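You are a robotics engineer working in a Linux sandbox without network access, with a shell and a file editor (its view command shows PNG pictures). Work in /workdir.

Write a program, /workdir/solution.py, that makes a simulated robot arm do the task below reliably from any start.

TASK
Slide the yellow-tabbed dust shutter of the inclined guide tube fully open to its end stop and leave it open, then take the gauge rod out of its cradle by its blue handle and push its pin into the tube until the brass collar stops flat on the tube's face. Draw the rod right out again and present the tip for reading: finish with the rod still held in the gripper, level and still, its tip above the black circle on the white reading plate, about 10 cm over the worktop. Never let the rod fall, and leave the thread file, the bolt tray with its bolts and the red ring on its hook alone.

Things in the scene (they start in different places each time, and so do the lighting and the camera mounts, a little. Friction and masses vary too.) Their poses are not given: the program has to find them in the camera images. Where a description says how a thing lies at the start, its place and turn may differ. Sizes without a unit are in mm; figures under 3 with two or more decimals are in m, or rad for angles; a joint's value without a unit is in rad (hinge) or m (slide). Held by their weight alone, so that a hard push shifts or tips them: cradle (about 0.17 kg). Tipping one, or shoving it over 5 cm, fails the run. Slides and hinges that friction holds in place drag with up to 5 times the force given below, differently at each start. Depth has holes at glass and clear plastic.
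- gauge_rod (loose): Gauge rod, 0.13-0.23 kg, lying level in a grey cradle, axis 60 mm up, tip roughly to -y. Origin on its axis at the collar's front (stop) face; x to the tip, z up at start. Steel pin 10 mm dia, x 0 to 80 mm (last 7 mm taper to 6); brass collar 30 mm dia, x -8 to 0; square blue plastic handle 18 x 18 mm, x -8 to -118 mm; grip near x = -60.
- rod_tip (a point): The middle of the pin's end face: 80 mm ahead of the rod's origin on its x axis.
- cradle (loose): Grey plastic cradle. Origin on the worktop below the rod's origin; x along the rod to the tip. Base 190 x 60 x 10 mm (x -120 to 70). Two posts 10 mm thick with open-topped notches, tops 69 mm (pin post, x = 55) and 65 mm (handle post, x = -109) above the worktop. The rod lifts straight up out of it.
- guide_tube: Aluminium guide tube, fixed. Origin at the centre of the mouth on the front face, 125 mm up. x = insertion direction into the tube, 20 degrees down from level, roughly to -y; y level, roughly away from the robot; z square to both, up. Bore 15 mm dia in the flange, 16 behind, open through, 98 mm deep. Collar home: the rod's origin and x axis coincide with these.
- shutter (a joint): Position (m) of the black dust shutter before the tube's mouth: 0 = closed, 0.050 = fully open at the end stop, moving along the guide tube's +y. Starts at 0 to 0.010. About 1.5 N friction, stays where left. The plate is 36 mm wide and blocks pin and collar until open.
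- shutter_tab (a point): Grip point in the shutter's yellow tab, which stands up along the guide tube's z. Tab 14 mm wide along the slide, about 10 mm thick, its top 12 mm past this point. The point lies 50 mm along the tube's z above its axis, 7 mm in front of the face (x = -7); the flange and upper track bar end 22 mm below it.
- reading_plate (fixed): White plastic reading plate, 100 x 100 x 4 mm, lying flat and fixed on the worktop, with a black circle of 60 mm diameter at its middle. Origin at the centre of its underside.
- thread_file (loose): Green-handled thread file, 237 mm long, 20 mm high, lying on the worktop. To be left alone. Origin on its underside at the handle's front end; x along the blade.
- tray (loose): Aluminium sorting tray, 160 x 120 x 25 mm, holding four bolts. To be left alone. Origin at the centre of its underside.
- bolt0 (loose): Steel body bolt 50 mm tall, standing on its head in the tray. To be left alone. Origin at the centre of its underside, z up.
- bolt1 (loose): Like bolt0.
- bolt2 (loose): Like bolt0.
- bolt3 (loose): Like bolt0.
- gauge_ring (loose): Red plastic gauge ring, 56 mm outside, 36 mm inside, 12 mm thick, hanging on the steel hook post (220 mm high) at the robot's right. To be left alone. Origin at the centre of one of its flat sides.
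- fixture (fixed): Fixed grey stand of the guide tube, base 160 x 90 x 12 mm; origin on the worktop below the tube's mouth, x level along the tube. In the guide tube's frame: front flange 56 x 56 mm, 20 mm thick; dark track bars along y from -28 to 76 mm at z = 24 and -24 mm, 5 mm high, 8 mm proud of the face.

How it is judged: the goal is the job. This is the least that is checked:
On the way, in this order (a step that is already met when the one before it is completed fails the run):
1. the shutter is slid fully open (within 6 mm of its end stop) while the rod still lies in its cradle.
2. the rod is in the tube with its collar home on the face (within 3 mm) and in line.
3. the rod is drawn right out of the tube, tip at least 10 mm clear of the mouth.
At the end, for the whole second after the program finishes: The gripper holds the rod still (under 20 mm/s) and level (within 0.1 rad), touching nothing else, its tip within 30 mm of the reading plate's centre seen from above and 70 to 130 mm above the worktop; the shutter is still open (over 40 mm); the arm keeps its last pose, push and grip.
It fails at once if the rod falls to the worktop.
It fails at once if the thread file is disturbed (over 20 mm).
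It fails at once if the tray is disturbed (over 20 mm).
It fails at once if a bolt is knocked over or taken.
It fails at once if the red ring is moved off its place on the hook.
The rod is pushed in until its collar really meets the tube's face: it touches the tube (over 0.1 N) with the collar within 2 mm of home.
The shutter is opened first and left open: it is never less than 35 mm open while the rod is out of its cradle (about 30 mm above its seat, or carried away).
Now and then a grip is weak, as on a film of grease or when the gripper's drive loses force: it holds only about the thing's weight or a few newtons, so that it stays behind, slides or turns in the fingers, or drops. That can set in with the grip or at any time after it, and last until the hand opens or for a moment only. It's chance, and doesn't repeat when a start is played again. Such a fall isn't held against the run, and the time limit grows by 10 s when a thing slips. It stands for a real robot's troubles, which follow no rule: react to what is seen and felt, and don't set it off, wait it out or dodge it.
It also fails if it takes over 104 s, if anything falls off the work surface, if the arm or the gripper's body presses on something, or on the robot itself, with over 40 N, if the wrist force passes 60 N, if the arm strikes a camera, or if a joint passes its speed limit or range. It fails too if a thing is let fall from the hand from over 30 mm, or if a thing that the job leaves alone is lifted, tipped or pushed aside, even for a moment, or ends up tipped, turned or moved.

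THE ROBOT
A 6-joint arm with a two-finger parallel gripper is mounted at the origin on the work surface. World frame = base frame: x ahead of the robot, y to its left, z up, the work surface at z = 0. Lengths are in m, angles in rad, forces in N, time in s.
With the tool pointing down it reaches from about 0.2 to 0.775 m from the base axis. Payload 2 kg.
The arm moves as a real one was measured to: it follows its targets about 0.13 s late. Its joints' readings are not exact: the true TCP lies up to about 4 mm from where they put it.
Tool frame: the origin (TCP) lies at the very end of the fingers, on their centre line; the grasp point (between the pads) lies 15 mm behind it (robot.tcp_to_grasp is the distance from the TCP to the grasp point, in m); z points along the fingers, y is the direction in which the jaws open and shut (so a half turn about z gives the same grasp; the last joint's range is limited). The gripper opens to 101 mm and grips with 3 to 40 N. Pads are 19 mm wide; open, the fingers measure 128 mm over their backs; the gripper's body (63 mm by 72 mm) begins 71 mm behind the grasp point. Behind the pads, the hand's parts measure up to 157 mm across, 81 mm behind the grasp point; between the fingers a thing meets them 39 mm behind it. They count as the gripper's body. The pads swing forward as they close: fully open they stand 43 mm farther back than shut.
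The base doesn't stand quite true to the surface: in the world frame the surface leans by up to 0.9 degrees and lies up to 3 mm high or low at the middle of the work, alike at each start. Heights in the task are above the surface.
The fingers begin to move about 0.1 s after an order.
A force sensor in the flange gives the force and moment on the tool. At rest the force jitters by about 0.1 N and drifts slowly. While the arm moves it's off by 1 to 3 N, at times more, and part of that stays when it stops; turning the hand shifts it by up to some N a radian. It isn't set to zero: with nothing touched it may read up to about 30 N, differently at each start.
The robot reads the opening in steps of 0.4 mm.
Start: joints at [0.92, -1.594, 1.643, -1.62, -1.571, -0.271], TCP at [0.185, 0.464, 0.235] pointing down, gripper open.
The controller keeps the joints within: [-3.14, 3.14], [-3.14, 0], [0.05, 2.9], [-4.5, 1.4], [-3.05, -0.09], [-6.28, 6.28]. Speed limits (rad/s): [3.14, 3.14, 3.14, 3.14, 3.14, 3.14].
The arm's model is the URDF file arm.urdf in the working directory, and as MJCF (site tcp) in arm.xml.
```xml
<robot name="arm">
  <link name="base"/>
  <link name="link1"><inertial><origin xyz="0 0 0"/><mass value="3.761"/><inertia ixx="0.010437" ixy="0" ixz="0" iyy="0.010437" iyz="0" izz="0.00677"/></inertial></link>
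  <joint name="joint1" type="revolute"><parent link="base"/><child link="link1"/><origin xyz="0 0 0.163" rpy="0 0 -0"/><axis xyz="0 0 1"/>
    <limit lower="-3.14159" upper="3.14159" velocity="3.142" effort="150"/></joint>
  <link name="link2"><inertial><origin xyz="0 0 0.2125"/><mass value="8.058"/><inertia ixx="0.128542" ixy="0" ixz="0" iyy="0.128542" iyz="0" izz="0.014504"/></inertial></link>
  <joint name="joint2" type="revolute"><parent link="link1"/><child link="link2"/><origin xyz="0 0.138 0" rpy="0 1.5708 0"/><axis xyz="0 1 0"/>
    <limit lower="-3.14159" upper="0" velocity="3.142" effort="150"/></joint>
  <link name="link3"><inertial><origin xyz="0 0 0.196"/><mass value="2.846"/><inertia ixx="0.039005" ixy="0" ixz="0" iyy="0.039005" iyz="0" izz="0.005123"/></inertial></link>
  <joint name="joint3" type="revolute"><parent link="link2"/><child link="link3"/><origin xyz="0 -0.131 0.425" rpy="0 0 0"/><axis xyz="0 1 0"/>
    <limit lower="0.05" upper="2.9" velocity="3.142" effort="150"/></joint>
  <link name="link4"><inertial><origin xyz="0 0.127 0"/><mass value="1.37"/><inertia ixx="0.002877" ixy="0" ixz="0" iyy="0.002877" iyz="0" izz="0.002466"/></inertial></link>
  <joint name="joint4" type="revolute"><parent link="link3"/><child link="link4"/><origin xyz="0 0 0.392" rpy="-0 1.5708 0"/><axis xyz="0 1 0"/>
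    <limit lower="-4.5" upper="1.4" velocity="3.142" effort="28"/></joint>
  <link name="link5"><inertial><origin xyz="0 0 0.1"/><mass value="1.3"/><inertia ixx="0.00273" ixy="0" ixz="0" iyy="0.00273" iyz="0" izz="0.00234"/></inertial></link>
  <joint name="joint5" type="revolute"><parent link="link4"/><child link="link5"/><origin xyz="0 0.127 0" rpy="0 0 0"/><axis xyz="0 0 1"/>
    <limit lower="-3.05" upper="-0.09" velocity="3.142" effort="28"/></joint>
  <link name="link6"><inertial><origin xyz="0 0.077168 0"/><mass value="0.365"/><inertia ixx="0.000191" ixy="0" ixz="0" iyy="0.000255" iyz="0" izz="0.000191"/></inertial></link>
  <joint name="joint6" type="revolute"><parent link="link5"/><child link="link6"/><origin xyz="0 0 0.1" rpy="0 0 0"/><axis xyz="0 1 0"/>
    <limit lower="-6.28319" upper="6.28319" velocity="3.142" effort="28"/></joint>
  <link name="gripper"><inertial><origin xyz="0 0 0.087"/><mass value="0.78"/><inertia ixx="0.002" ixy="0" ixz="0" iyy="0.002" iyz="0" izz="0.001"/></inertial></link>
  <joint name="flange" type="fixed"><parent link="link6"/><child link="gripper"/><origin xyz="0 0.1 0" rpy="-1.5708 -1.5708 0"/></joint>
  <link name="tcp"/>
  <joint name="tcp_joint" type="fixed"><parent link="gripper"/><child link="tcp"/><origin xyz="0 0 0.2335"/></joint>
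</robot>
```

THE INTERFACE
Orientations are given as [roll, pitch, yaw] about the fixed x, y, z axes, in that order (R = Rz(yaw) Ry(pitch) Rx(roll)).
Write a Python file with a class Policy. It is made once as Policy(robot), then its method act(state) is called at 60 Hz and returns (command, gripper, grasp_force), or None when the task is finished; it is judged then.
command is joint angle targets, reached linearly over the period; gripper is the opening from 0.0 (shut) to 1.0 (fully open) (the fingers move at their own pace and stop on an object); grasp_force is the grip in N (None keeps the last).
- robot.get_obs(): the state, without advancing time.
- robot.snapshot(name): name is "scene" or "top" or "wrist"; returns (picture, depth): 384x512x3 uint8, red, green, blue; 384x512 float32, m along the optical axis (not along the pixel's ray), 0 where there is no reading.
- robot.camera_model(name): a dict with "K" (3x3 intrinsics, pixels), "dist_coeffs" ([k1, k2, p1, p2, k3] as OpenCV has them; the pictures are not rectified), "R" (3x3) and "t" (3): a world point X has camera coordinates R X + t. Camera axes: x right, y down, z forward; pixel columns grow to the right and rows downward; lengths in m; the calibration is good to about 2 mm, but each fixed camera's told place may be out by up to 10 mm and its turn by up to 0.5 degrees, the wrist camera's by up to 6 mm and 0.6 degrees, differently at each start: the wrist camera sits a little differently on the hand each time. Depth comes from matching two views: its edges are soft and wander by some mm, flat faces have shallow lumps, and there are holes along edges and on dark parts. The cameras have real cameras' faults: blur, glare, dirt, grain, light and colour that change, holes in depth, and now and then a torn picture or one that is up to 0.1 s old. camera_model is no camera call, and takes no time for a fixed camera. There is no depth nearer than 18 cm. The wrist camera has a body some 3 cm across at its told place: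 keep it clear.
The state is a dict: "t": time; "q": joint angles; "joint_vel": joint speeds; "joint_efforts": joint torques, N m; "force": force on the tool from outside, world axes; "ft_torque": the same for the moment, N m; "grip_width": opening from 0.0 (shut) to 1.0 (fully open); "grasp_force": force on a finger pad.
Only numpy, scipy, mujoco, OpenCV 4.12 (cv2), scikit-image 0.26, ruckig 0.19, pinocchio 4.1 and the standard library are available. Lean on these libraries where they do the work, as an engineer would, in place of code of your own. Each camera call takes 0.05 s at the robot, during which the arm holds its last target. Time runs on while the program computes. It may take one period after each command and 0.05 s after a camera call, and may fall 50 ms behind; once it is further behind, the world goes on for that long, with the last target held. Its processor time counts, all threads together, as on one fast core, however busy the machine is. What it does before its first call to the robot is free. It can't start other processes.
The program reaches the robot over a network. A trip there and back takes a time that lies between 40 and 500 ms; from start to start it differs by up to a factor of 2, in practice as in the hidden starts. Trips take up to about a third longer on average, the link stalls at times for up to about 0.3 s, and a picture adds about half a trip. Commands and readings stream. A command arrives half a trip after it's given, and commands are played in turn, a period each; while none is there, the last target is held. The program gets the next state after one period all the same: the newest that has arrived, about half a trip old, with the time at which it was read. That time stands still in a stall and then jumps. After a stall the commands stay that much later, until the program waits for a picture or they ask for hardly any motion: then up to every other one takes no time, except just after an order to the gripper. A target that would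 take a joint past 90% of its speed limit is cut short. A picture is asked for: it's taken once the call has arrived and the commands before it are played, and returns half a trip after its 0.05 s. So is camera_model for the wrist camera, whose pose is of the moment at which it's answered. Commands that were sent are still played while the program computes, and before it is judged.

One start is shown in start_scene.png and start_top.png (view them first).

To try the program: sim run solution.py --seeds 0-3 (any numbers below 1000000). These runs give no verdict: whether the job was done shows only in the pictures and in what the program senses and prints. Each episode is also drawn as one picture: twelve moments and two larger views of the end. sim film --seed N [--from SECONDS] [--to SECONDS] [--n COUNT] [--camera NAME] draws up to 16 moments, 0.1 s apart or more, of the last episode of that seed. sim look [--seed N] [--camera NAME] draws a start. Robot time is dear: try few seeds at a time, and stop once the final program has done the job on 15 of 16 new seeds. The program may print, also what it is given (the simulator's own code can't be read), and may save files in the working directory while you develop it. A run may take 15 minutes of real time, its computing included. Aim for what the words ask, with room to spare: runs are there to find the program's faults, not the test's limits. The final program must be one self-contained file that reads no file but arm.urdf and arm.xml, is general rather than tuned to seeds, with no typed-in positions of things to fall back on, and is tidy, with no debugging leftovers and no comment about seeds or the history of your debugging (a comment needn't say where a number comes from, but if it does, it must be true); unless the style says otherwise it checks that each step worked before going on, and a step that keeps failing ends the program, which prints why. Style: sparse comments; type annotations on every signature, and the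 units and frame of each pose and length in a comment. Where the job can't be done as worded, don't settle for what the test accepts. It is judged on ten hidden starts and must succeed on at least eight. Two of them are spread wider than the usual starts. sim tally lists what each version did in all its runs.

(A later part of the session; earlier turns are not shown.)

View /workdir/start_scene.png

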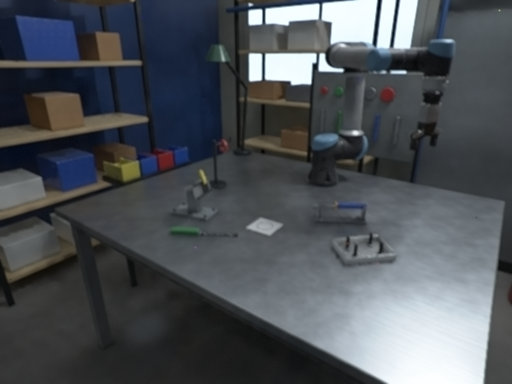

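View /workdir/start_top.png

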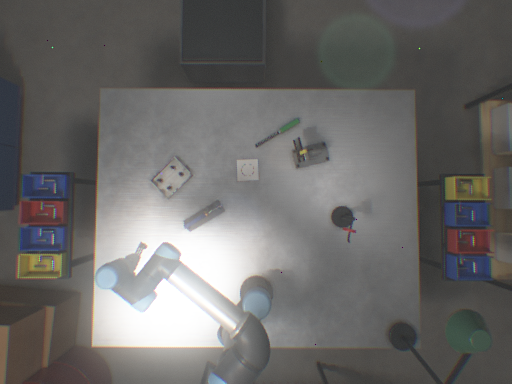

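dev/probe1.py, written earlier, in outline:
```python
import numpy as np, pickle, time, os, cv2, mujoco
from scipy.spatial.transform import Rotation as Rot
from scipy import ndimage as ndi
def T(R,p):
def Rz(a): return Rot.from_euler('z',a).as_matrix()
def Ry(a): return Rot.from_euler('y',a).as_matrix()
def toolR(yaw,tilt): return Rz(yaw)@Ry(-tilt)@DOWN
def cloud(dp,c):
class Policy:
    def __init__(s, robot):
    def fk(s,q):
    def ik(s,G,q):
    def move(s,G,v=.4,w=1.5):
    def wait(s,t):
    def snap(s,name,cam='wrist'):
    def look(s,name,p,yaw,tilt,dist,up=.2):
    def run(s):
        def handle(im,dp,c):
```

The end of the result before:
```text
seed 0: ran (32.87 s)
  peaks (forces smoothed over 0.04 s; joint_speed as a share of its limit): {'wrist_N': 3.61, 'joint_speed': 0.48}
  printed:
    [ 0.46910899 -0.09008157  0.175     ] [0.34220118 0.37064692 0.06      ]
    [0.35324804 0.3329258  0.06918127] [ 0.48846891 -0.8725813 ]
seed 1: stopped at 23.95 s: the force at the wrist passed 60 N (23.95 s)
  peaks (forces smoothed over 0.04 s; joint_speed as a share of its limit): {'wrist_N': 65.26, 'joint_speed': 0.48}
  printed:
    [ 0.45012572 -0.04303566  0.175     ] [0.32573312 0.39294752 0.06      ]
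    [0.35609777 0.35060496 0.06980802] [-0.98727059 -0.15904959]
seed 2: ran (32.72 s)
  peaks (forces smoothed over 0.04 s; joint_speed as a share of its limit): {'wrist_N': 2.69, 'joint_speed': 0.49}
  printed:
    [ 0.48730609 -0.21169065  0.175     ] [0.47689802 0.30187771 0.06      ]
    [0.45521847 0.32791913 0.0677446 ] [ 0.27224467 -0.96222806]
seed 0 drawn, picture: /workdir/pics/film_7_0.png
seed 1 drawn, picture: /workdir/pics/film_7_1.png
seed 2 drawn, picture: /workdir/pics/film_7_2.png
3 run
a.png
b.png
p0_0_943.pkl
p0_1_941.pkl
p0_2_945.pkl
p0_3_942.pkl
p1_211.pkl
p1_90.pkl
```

```bash
cd /workdir; cat > dev/v1.py <<'E'
import pickle,sys,cv2,numpy as np
V,log=pickle.load(open(sys.argv[1],'rb'))
ims=[V[k][0][...,::-1] for k in ['f0','f1','f2','f3','f4','f5','r0','r1','r2','r3','r4','i0']]
cv2.imwrite(sys.argv[2],np.vstack([np.hstack(ims[i:i+3]) for i in range(0,12,3)]))
E
python dev/v1.py data/p1_90.pkl data/a.png;python dev/v1.py data/p1_211.pkl data/b.png
```

View /workdir/data/a.png

View /workdir/data/b.png

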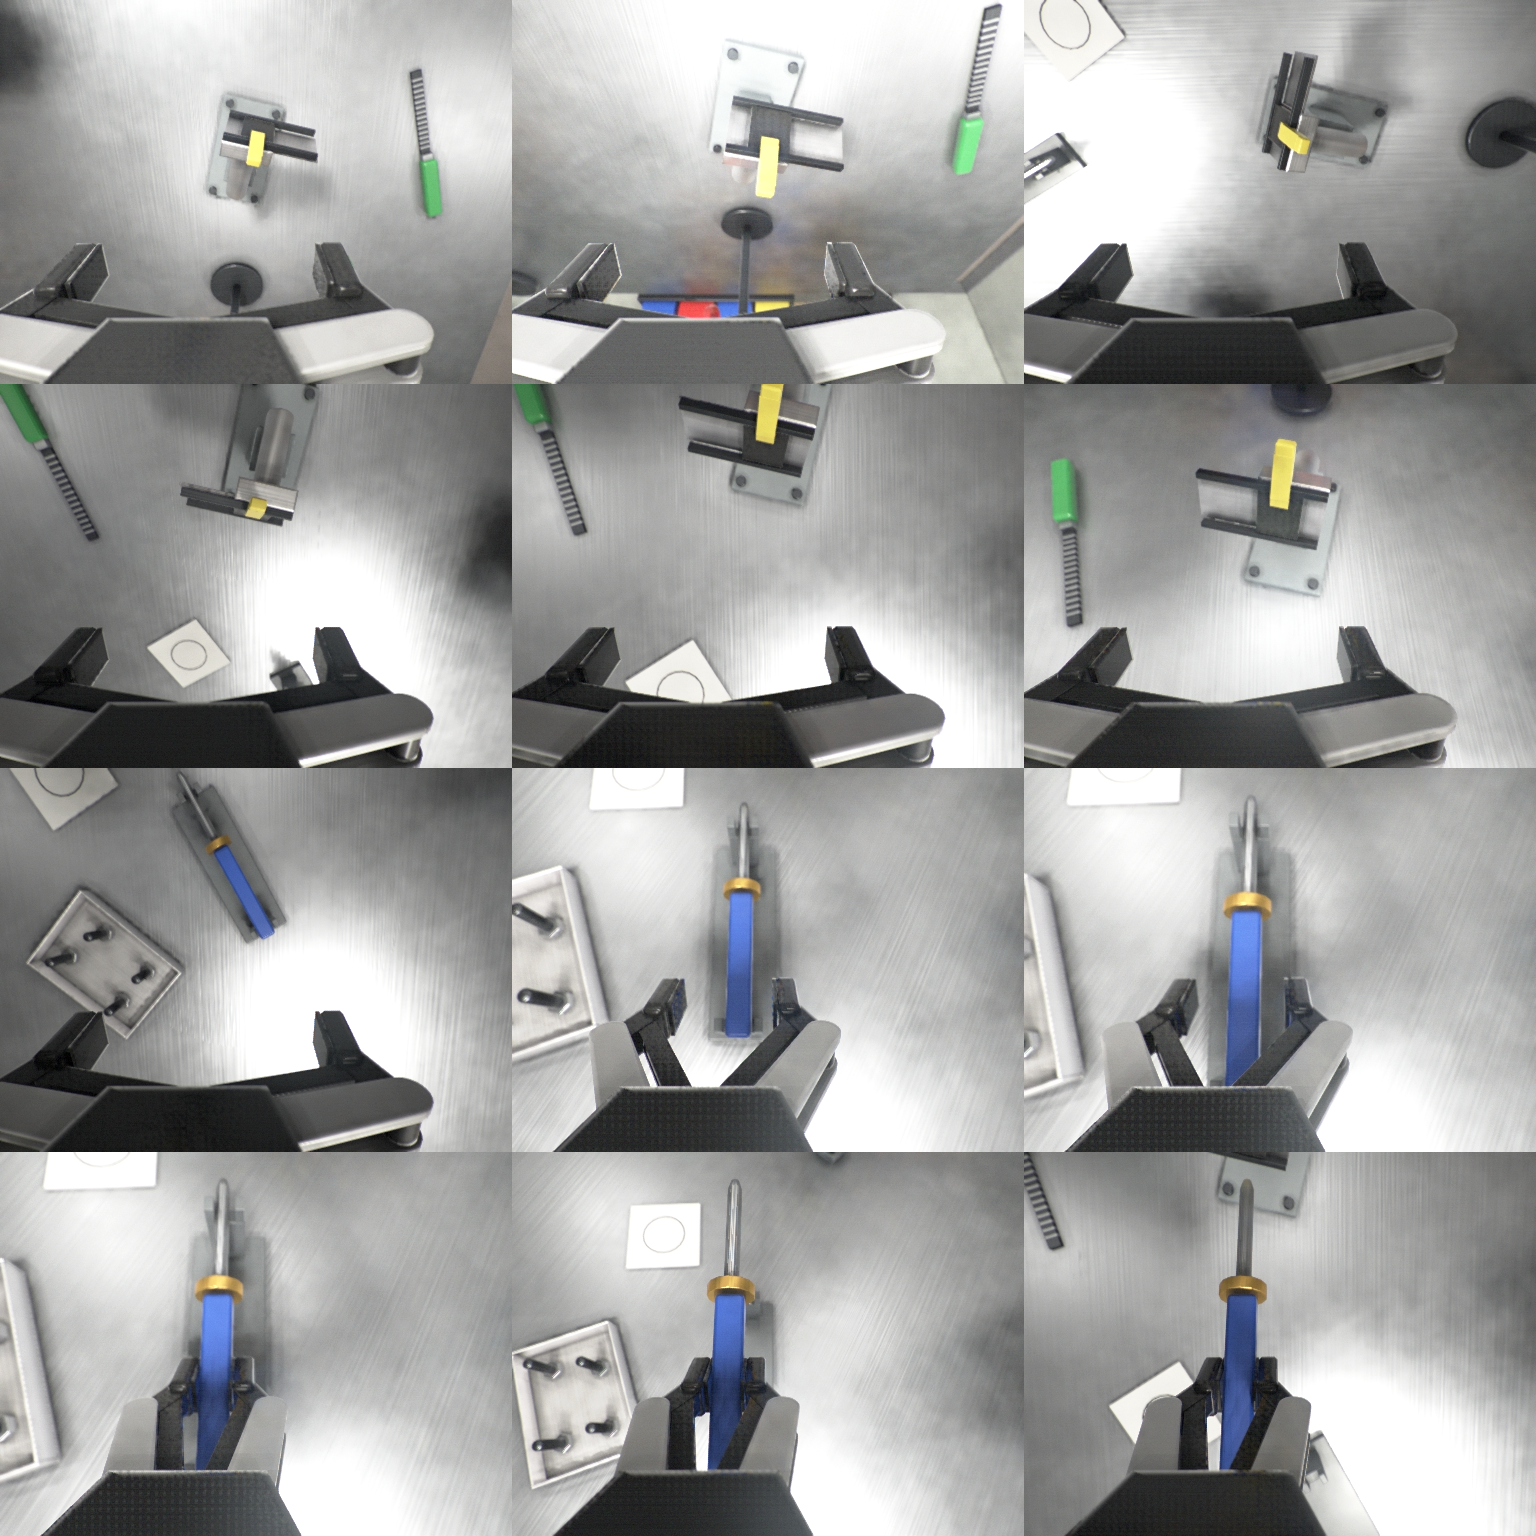

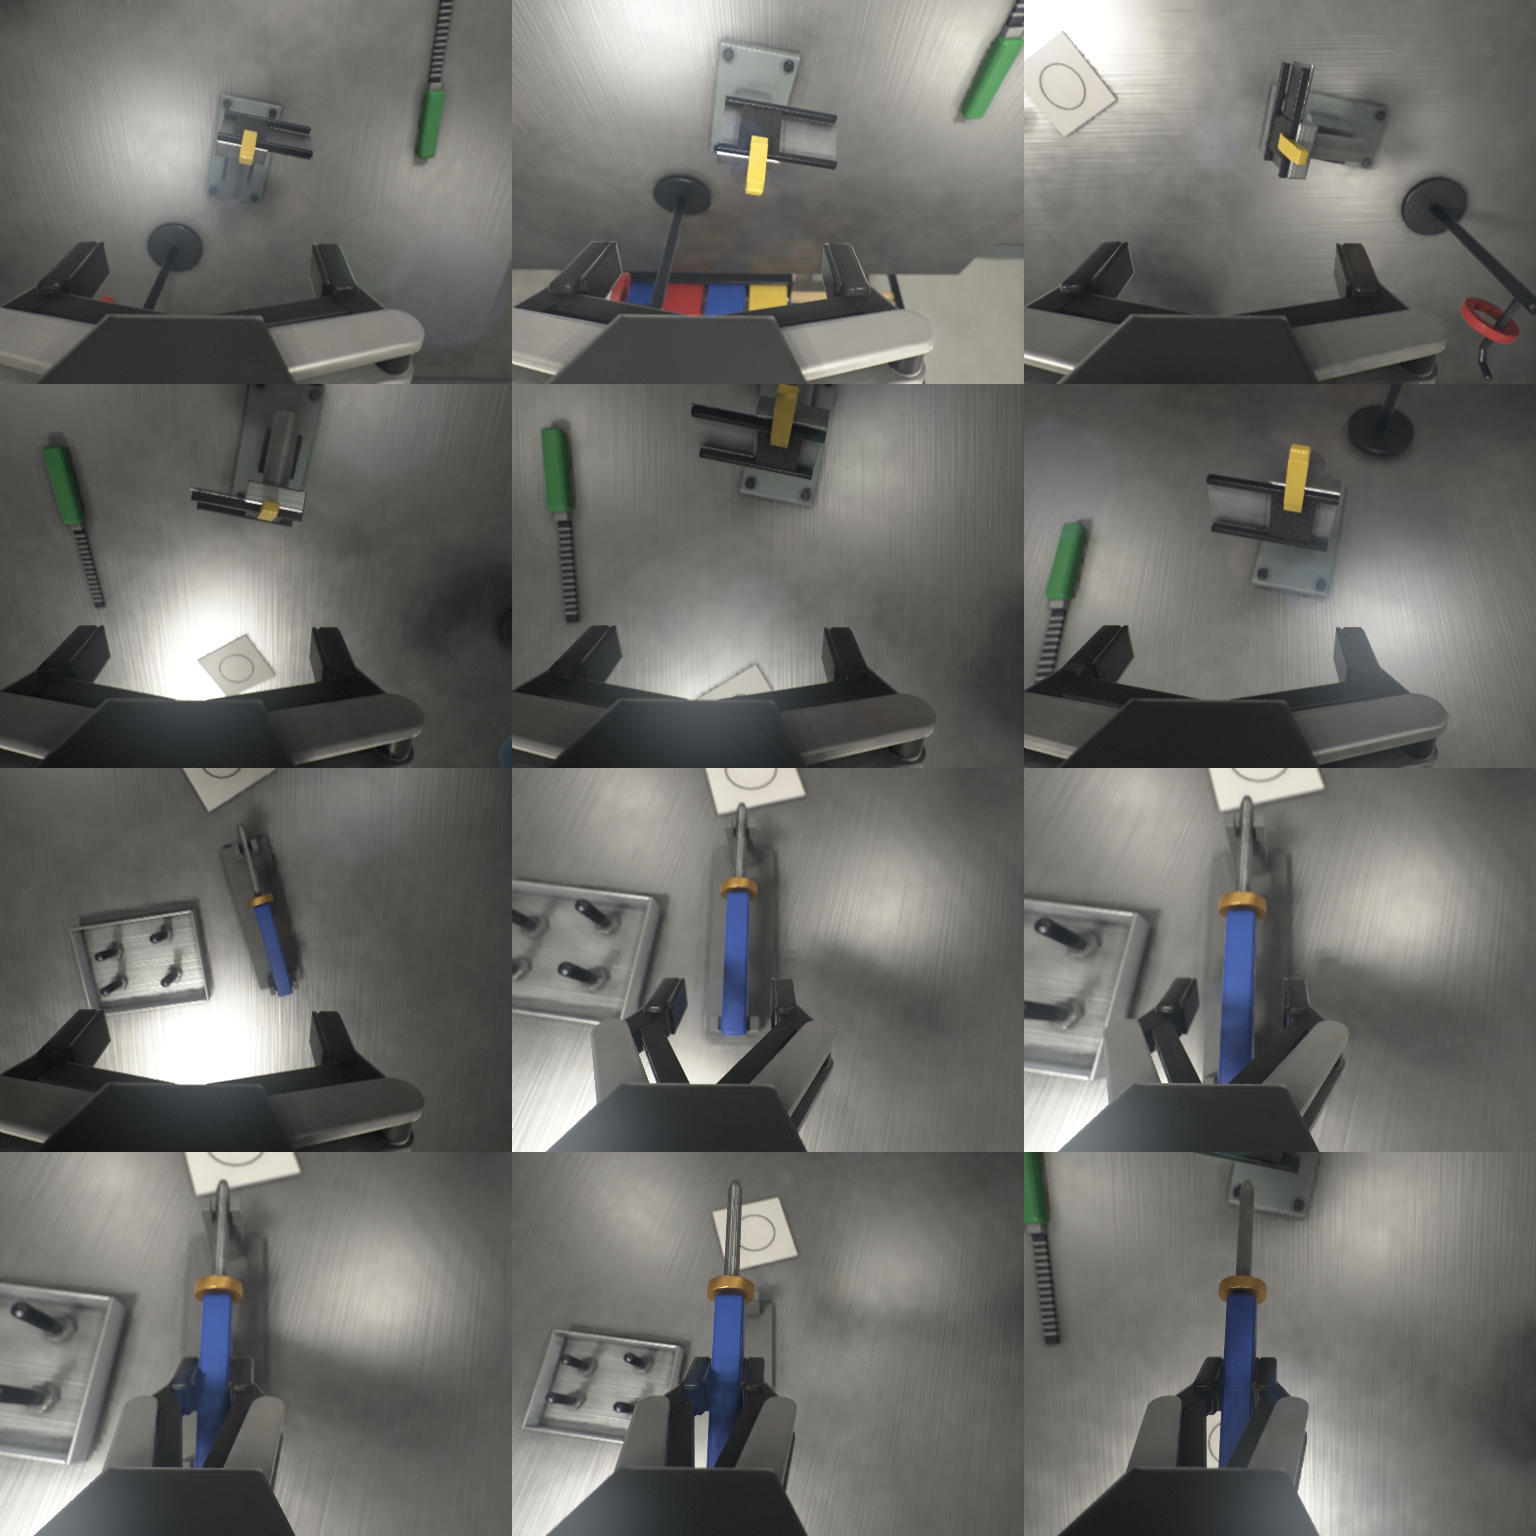

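```bash
cd /workdir; cat > dev/v2.py <<'E'
import pickle,sys,cv2,numpy as np
sys.path.insert(0,'dev');from probe1 import *
rows=[]
for f,k,(u,v) in [('90','f1',(170,20)),('90','f2',(190,20)),('211','f5',(160,40)),('211','f3',(150,0)),('211','r4',(130,10))]:
    V,log=pickle.load(open(f'data/p1_{f}.pkl','rb'))
    im,dp,c=V[k][:3];W=cloud(dp,c)
    z0=.12 if k=='r4' else 0
    h=cv2.applyColorMap(np.clip((W[...,2]+.01-z0)/.2*255,0,255).astype('u1'),cv2.COLORMAP_TURBO);h[dp==0]=0
    rows.append(cv2.resize(np.vstack([im[v:v+190,u:u+190,::-1],h[v:v+190,u:u+190]]),None,fx=3.5,fy=3.5,interpolation=cv2.INTER_CUBIC))
cv2.imwrite('data/a.png',np.hstack(rows[:3]));cv2.imwrite('data/b.png',np.hstack(rows[3:]))
for f in ['90','211']:
  V,log=pickle.load(open(f'data/p1_{f}.pkl','rb'))
  p=Policy(None)
  for k in V:
    if k in('top','scene','is'):continue
    im,dp,c,q,qc,st=V[k];W=cloud(dp,c);P=W[(dp>0)&(abs(W[...,2])<.02)&(dp<.7)][::7]
    for i in range(4):
        A=np.c_[P[:,0]-.45,P[:,1],np.ones(len(P))];x=np.linalg.lstsq(A,P[:,2],rcond=None)[0];r=P[:,2]-A@x;P=P[abs(r)<2.5*r.std()]
    C=np.linalg.inv(p.fk(q))@np.linalg.inv(T(c['R'],c['t']))
    print(k,np.round(x*1e3,1),round(r.std()*1e3,2),np.round((q-qc)*1e3,2),np.round(C[:3,3]*1e3,2),st['force'].round(2),round(st['grip_width']*101,1),round(st['grasp_force'],1))
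  print(C)
E
python dev/v2.py
```

View /workdir/data/a.png

View /workdir/data/b.png

```text
start [-0.2 14.1 -4.3] 0.95 [ 0.01 -0.02  0.    0.01  0.    0.02] [  86.47   24.19 -174.03] [ 3.1  5.3 -9.1] 100.8 0.0
f0 [7.6 9.9 1.5] 1.07 [ 0.01  0.01  0.04 -0.01  0.01  0.02] [  86.46   24.18 -174.06] [-0.02  6.02 -9.1 ] 100.8 0.0
f1 [ 2.1 10.9  1.9] 1.05 [ 0.   -0.02  0.01  0.    0.01 -0.  ] [  86.46   24.19 -174.04] [  0.75   4.71 -12.04] 100.8 0.0
f2 [12.7 21.6  2.1] 1.01 [ 0.01  0.04 -0.02  0.01 -0.02 -0.03] [  86.45   24.19 -174.05] [ 8.63 -0.26 -9.33] 100.8 0.0
f3 [23.6 16.1  1.1] 0.99 [-0.02 -0.01  0.03 -0.01  0.01 -0.04] [  86.46   24.18 -174.05] [ 1.82 -9.02 -8.99] 100.8 0.0
f4 [17.4 16.8 -1.4] 0.82 [-0.02  0.03 -0.01  0.03  0.05 -0.04] [  86.47   24.2  -174.05] [ 2.94 -9.74 -5.87] 100.8 0.0
f5 [10.5 16.7 -3.5] 0.81 [-0.   -0.03  0.02  0.03  0.1  -0.04] [  86.47   24.17 -174.05] [ 2.95 -7.06 -3.35] 100.8 0.0
r0 [16.3 17.7 -2.8] 1.06 [-0.   -0.02  0.01  0.01  0.02 -0.02] [  86.46   24.18 -174.03] [ 3.7  -9.37 -6.94] 100.8 0.0
r1 [ 7.9 16.6 -5.7] 0.78 [ 0.    0.02 -0.02 -0.05  0.05  0.02] [  86.48   24.19 -174.04] [ 5.94 -6.07 -4.54] 50.6 0.0
r2 [ 7.7 16.3 -5.4] 0.65 [-0.04  0.04 -0.04  0.03 -0.03 -0.  ] [  86.46   24.21 -174.05] [ 5.56 -6.41 -4.06] 50.6 0.0
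r3 [ 7.5 16.3 -5.4] 0.65 [-0.04 -0.24 -0.12  0.01 -0.39  0.05] [  86.44   24.19 -174.05] [ 5.   -6.21 -1.24] 16.9 34.9
r4 [ 7.6 16.2 -5.2] 0.9 [0.01 0.12 0.17 0.02 0.36 0.05] [  86.49   24.17 -174.06] [ 5.45 -6.51 -6.47] 16.9 34.7
i0 [17.3 17.6 -1.4] 0.79 [-0.01  0.12  0.16  0.11  0.18  0.02] [  86.46   24.18 -174.05] [ 3.37 -8.8  -7.94] 16.9 34.8
[[-3.46550804e-04 -9.23187731e-01 -3.84349181e-01  8.64632534e-02]
 [ 9.99999736e-01 -5.65432516e-04  4.56485035e-04  2.41779084e-02]
 [-6.38744909e-04 -3.84348922e-01  9.23187683e-01 -1.74050357e-01]
 [ 0.00000000e+00  0.00000000e+00  0.00000000e+00  1.00000000e+00]]
start [13.1 10.9 -3. ] 0.92 [ 0.04  0.    0.02 -0.01 -0.01  0.01] [  86.47   24.21 -174.05] [-0.33 -1.89 -7.35] 100.8 0.0
f0 [22.3 10.8 -2.3] 1.07 [-0.04 -0.01 -0.01 -0.05  0.01 -0.  ] [  86.49   24.2  -174.02] [-0.02 -0.75 -7.92] 100.8 0.0
f1 [18.2 12.4 -0.2] 1.02 [ 0.    0.02  0.    0.02  0.03 -0.01] [  86.46   24.2  -174.04] [ 0.09 -1.48 -7.55] 100.8 0.0
f2 [15.7  6.7 -2.7] 1.03 [-0.03  0.01 -0.    0.02 -0.03  0.03] [  86.48   24.17 -174.04] [-1.44 -3.19 -8.16] 100.8 0.0
f3 [10.7 13.1 -1.7] 0.98 [ 0.    0.02 -0.04 -0.03  0.01 -0.02] [  86.46   24.21 -174.02] [-4.1  -0.92 -8.09] 100.8 0.0
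f4 [ 7.6 14.  -4. ] 0.83 [ 0.02  0.01 -0.04  0.04  0.02 -0.04] [  86.47   24.21 -174.03] [-3.48 -0.91 -7.22] 100.8 0.0
f5 [ 6.2 14.3 -6. ] 0.82 [-0.   -0.02 -0.04 -0.02  0.05 -0.02] [  86.46   24.21 -174.02] [-3.84 -0.59 -8.07] 100.8 0.0
r0 [ 4.9 15.8 -5.7] 0.98 [-0.04 -0.02 -0.   -0.02 -0.05  0.03] [  86.44   24.21 -174.02] [-3.35 -1.36 -7.96] 100.8 0.0
r1 [ 3.8 13.9 -7.7] 0.92 [ 0.01  0.03  0.    0.02 -0.02  0.01] [  86.48   24.2  -174.05] [-3.08 -1.35 -7.49] 50.6 0.0
r2 [ 3.4 13.8 -7.5] 0.79 [ 0.02 -0.03  0.02 -0.04 -0.01  0.04] [  86.47   24.18 -174.02] [-3.93 -1.1  -7.06] 50.6 0.0
r3 [ 3.6 14.1 -7.5] 0.81 [ 0.06 -0.19 -0.09 -0.   -0.16 -0.  ] [  86.48   24.18 -174.03] [-4.24 -0.57 -4.88] 16.9 34.9
r4 [ 2.5 12.6 -7.6] 0.89 [-0.02  0.16  0.11  0.01  0.29 -0.01] [  86.46   24.2  -174.04] [ -3.98  -1.11 -10.07] 16.9 34.8
i0 [ 7.4 14.6 -3.9] 0.8 [-0.02  0.15  0.12  0.21  0.19 -0.01] [  86.46   24.2  -174.04] [-3.45 -0.32 -9.22] 16.9 34.8
[[-3.70940979e-04 -9.23185807e-01 -3.84353780e-01  8.64551371e-02]
 [ 9.99999739e-01 -5.80757229e-04  4.29827825e-04  2.41956058e-02]
 [-6.20027184e-04 -3.84353520e-01  9.23185782e-01 -1.74036511e-01]
 [ 0.00000000e+00  0.00000000e+00  0.00000000e+00  1.00000000e+00]]
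```

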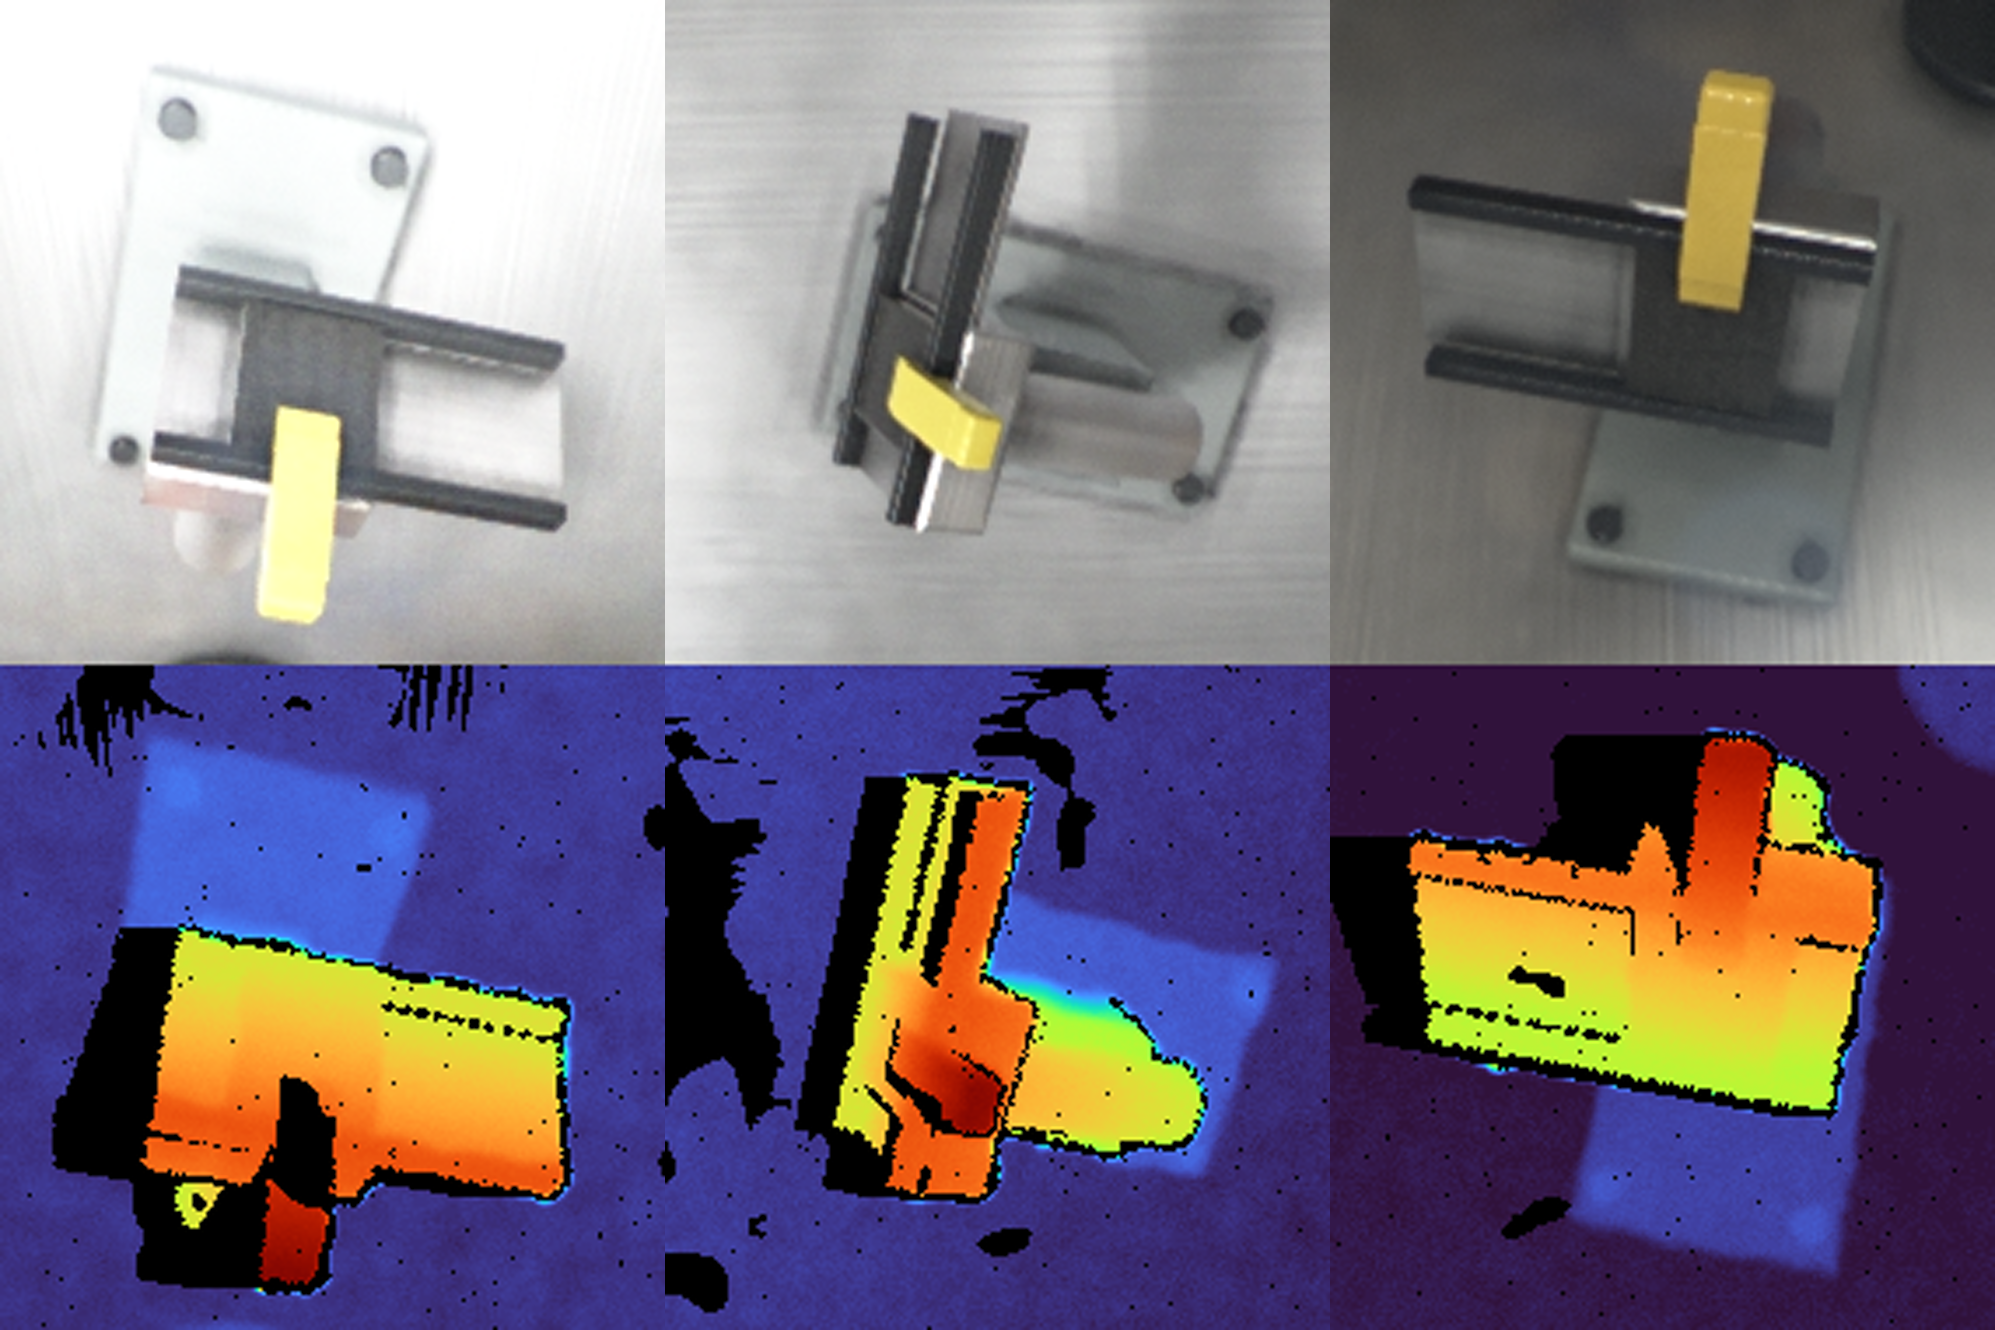

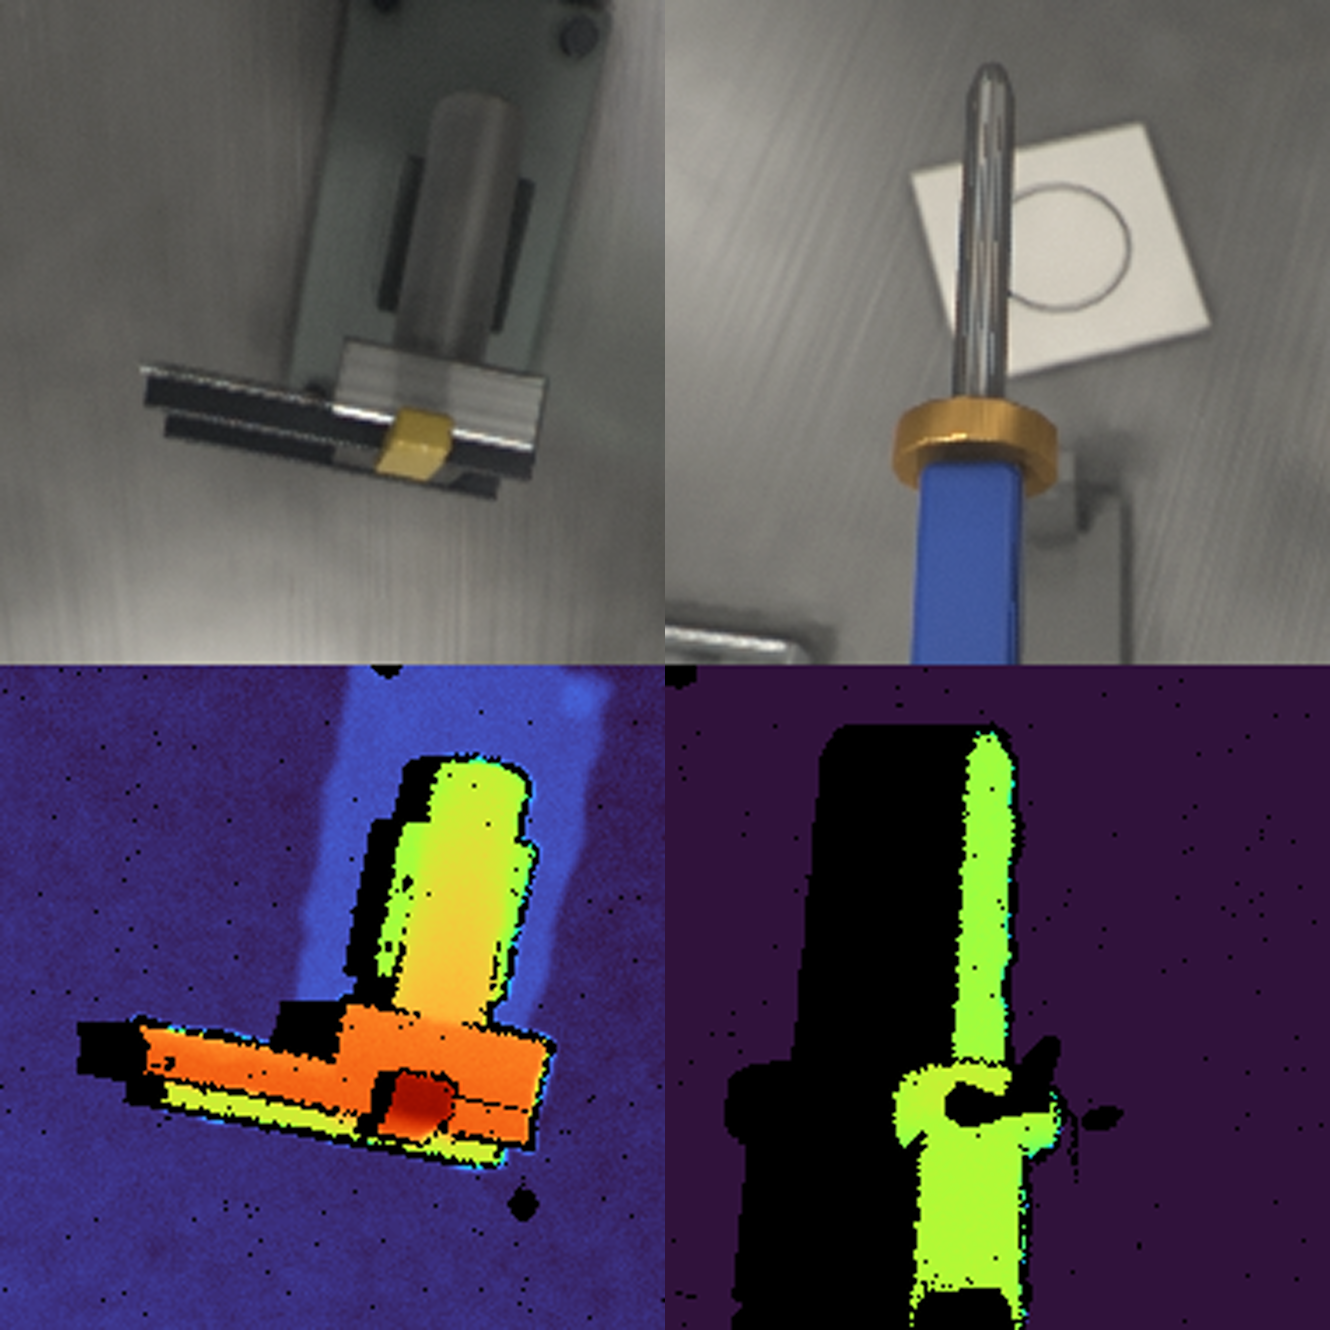

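```bash
cd /workdir; python -c "
import mujoco,scipy,numpy;print(mujoco.__version__,scipy.__version__,numpy.__version__);print(mujoco.mj_multiRay.__doc__)
import ruckig;print([a for a in dir(ruckig)])"
```

```text
3.10.0 1.16.1 2.3.5
mj_multiRay(m: mujoco._structs.MjModel, d: mujoco._structs.MjData, pnt: typing.Annotated[numpy.typing.NDArray[numpy.float64], "[3, 1]"], vec: typing.Annotated[numpy.typing.NDArray[numpy.float64], "[m, 1]"], geomgroup: typing.Annotated[numpy.typing.NDArray[numpy.uint8], "[6, 1]"] | None, flg_static: bool, bodyexclude: typing.SupportsInt | typing.SupportsIndex, geomid: typing.Annotated[numpy.typing.NDArray[numpy.int32], "[m, 1]", "flags.writeable"], dist: typing.Annotated[numpy.typing.NDArray[numpy.float64], "[m, 1]", "flags.writeable"], normal: typing.Annotated[numpy.typing.NDArray[numpy.float64], "[m, 1]", "flags.writeable"] | None, nray: typing.SupportsInt | typing.SupportsIndex, cutoff: typing.SupportsFloat | typing.SupportsIndex) -> None

Intersect multiple rays emanating from a single point, compute normals if given. Similar semantics to mj_ray, but vec, normal and dist are arrays. Geoms further than cutoff are ignored.

['Bound', 'BrakeProfile', 'Continuous', 'ControlInterface', 'Discrete', 'DurationDiscretization', 'Error', 'ErrorExecutionTimeCalculation', 'ErrorInvalidInput', 'ErrorPositionalLimits', 'ErrorSynchronizationCalculation', 'Finished', 'InputParameter', 'No', 'OutputParameter', 'Phase', 'Position', 'Profile', 'Result', 'Ruckig', 'RuckigError', 'Synchronization', 'Time', 'TimeIfNecessary', 'Trajectory', 'Velocity', 'Working', '__doc__', '__file__', '__loader__', '__name__', '__package__', '__spec__', '__version__']
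```

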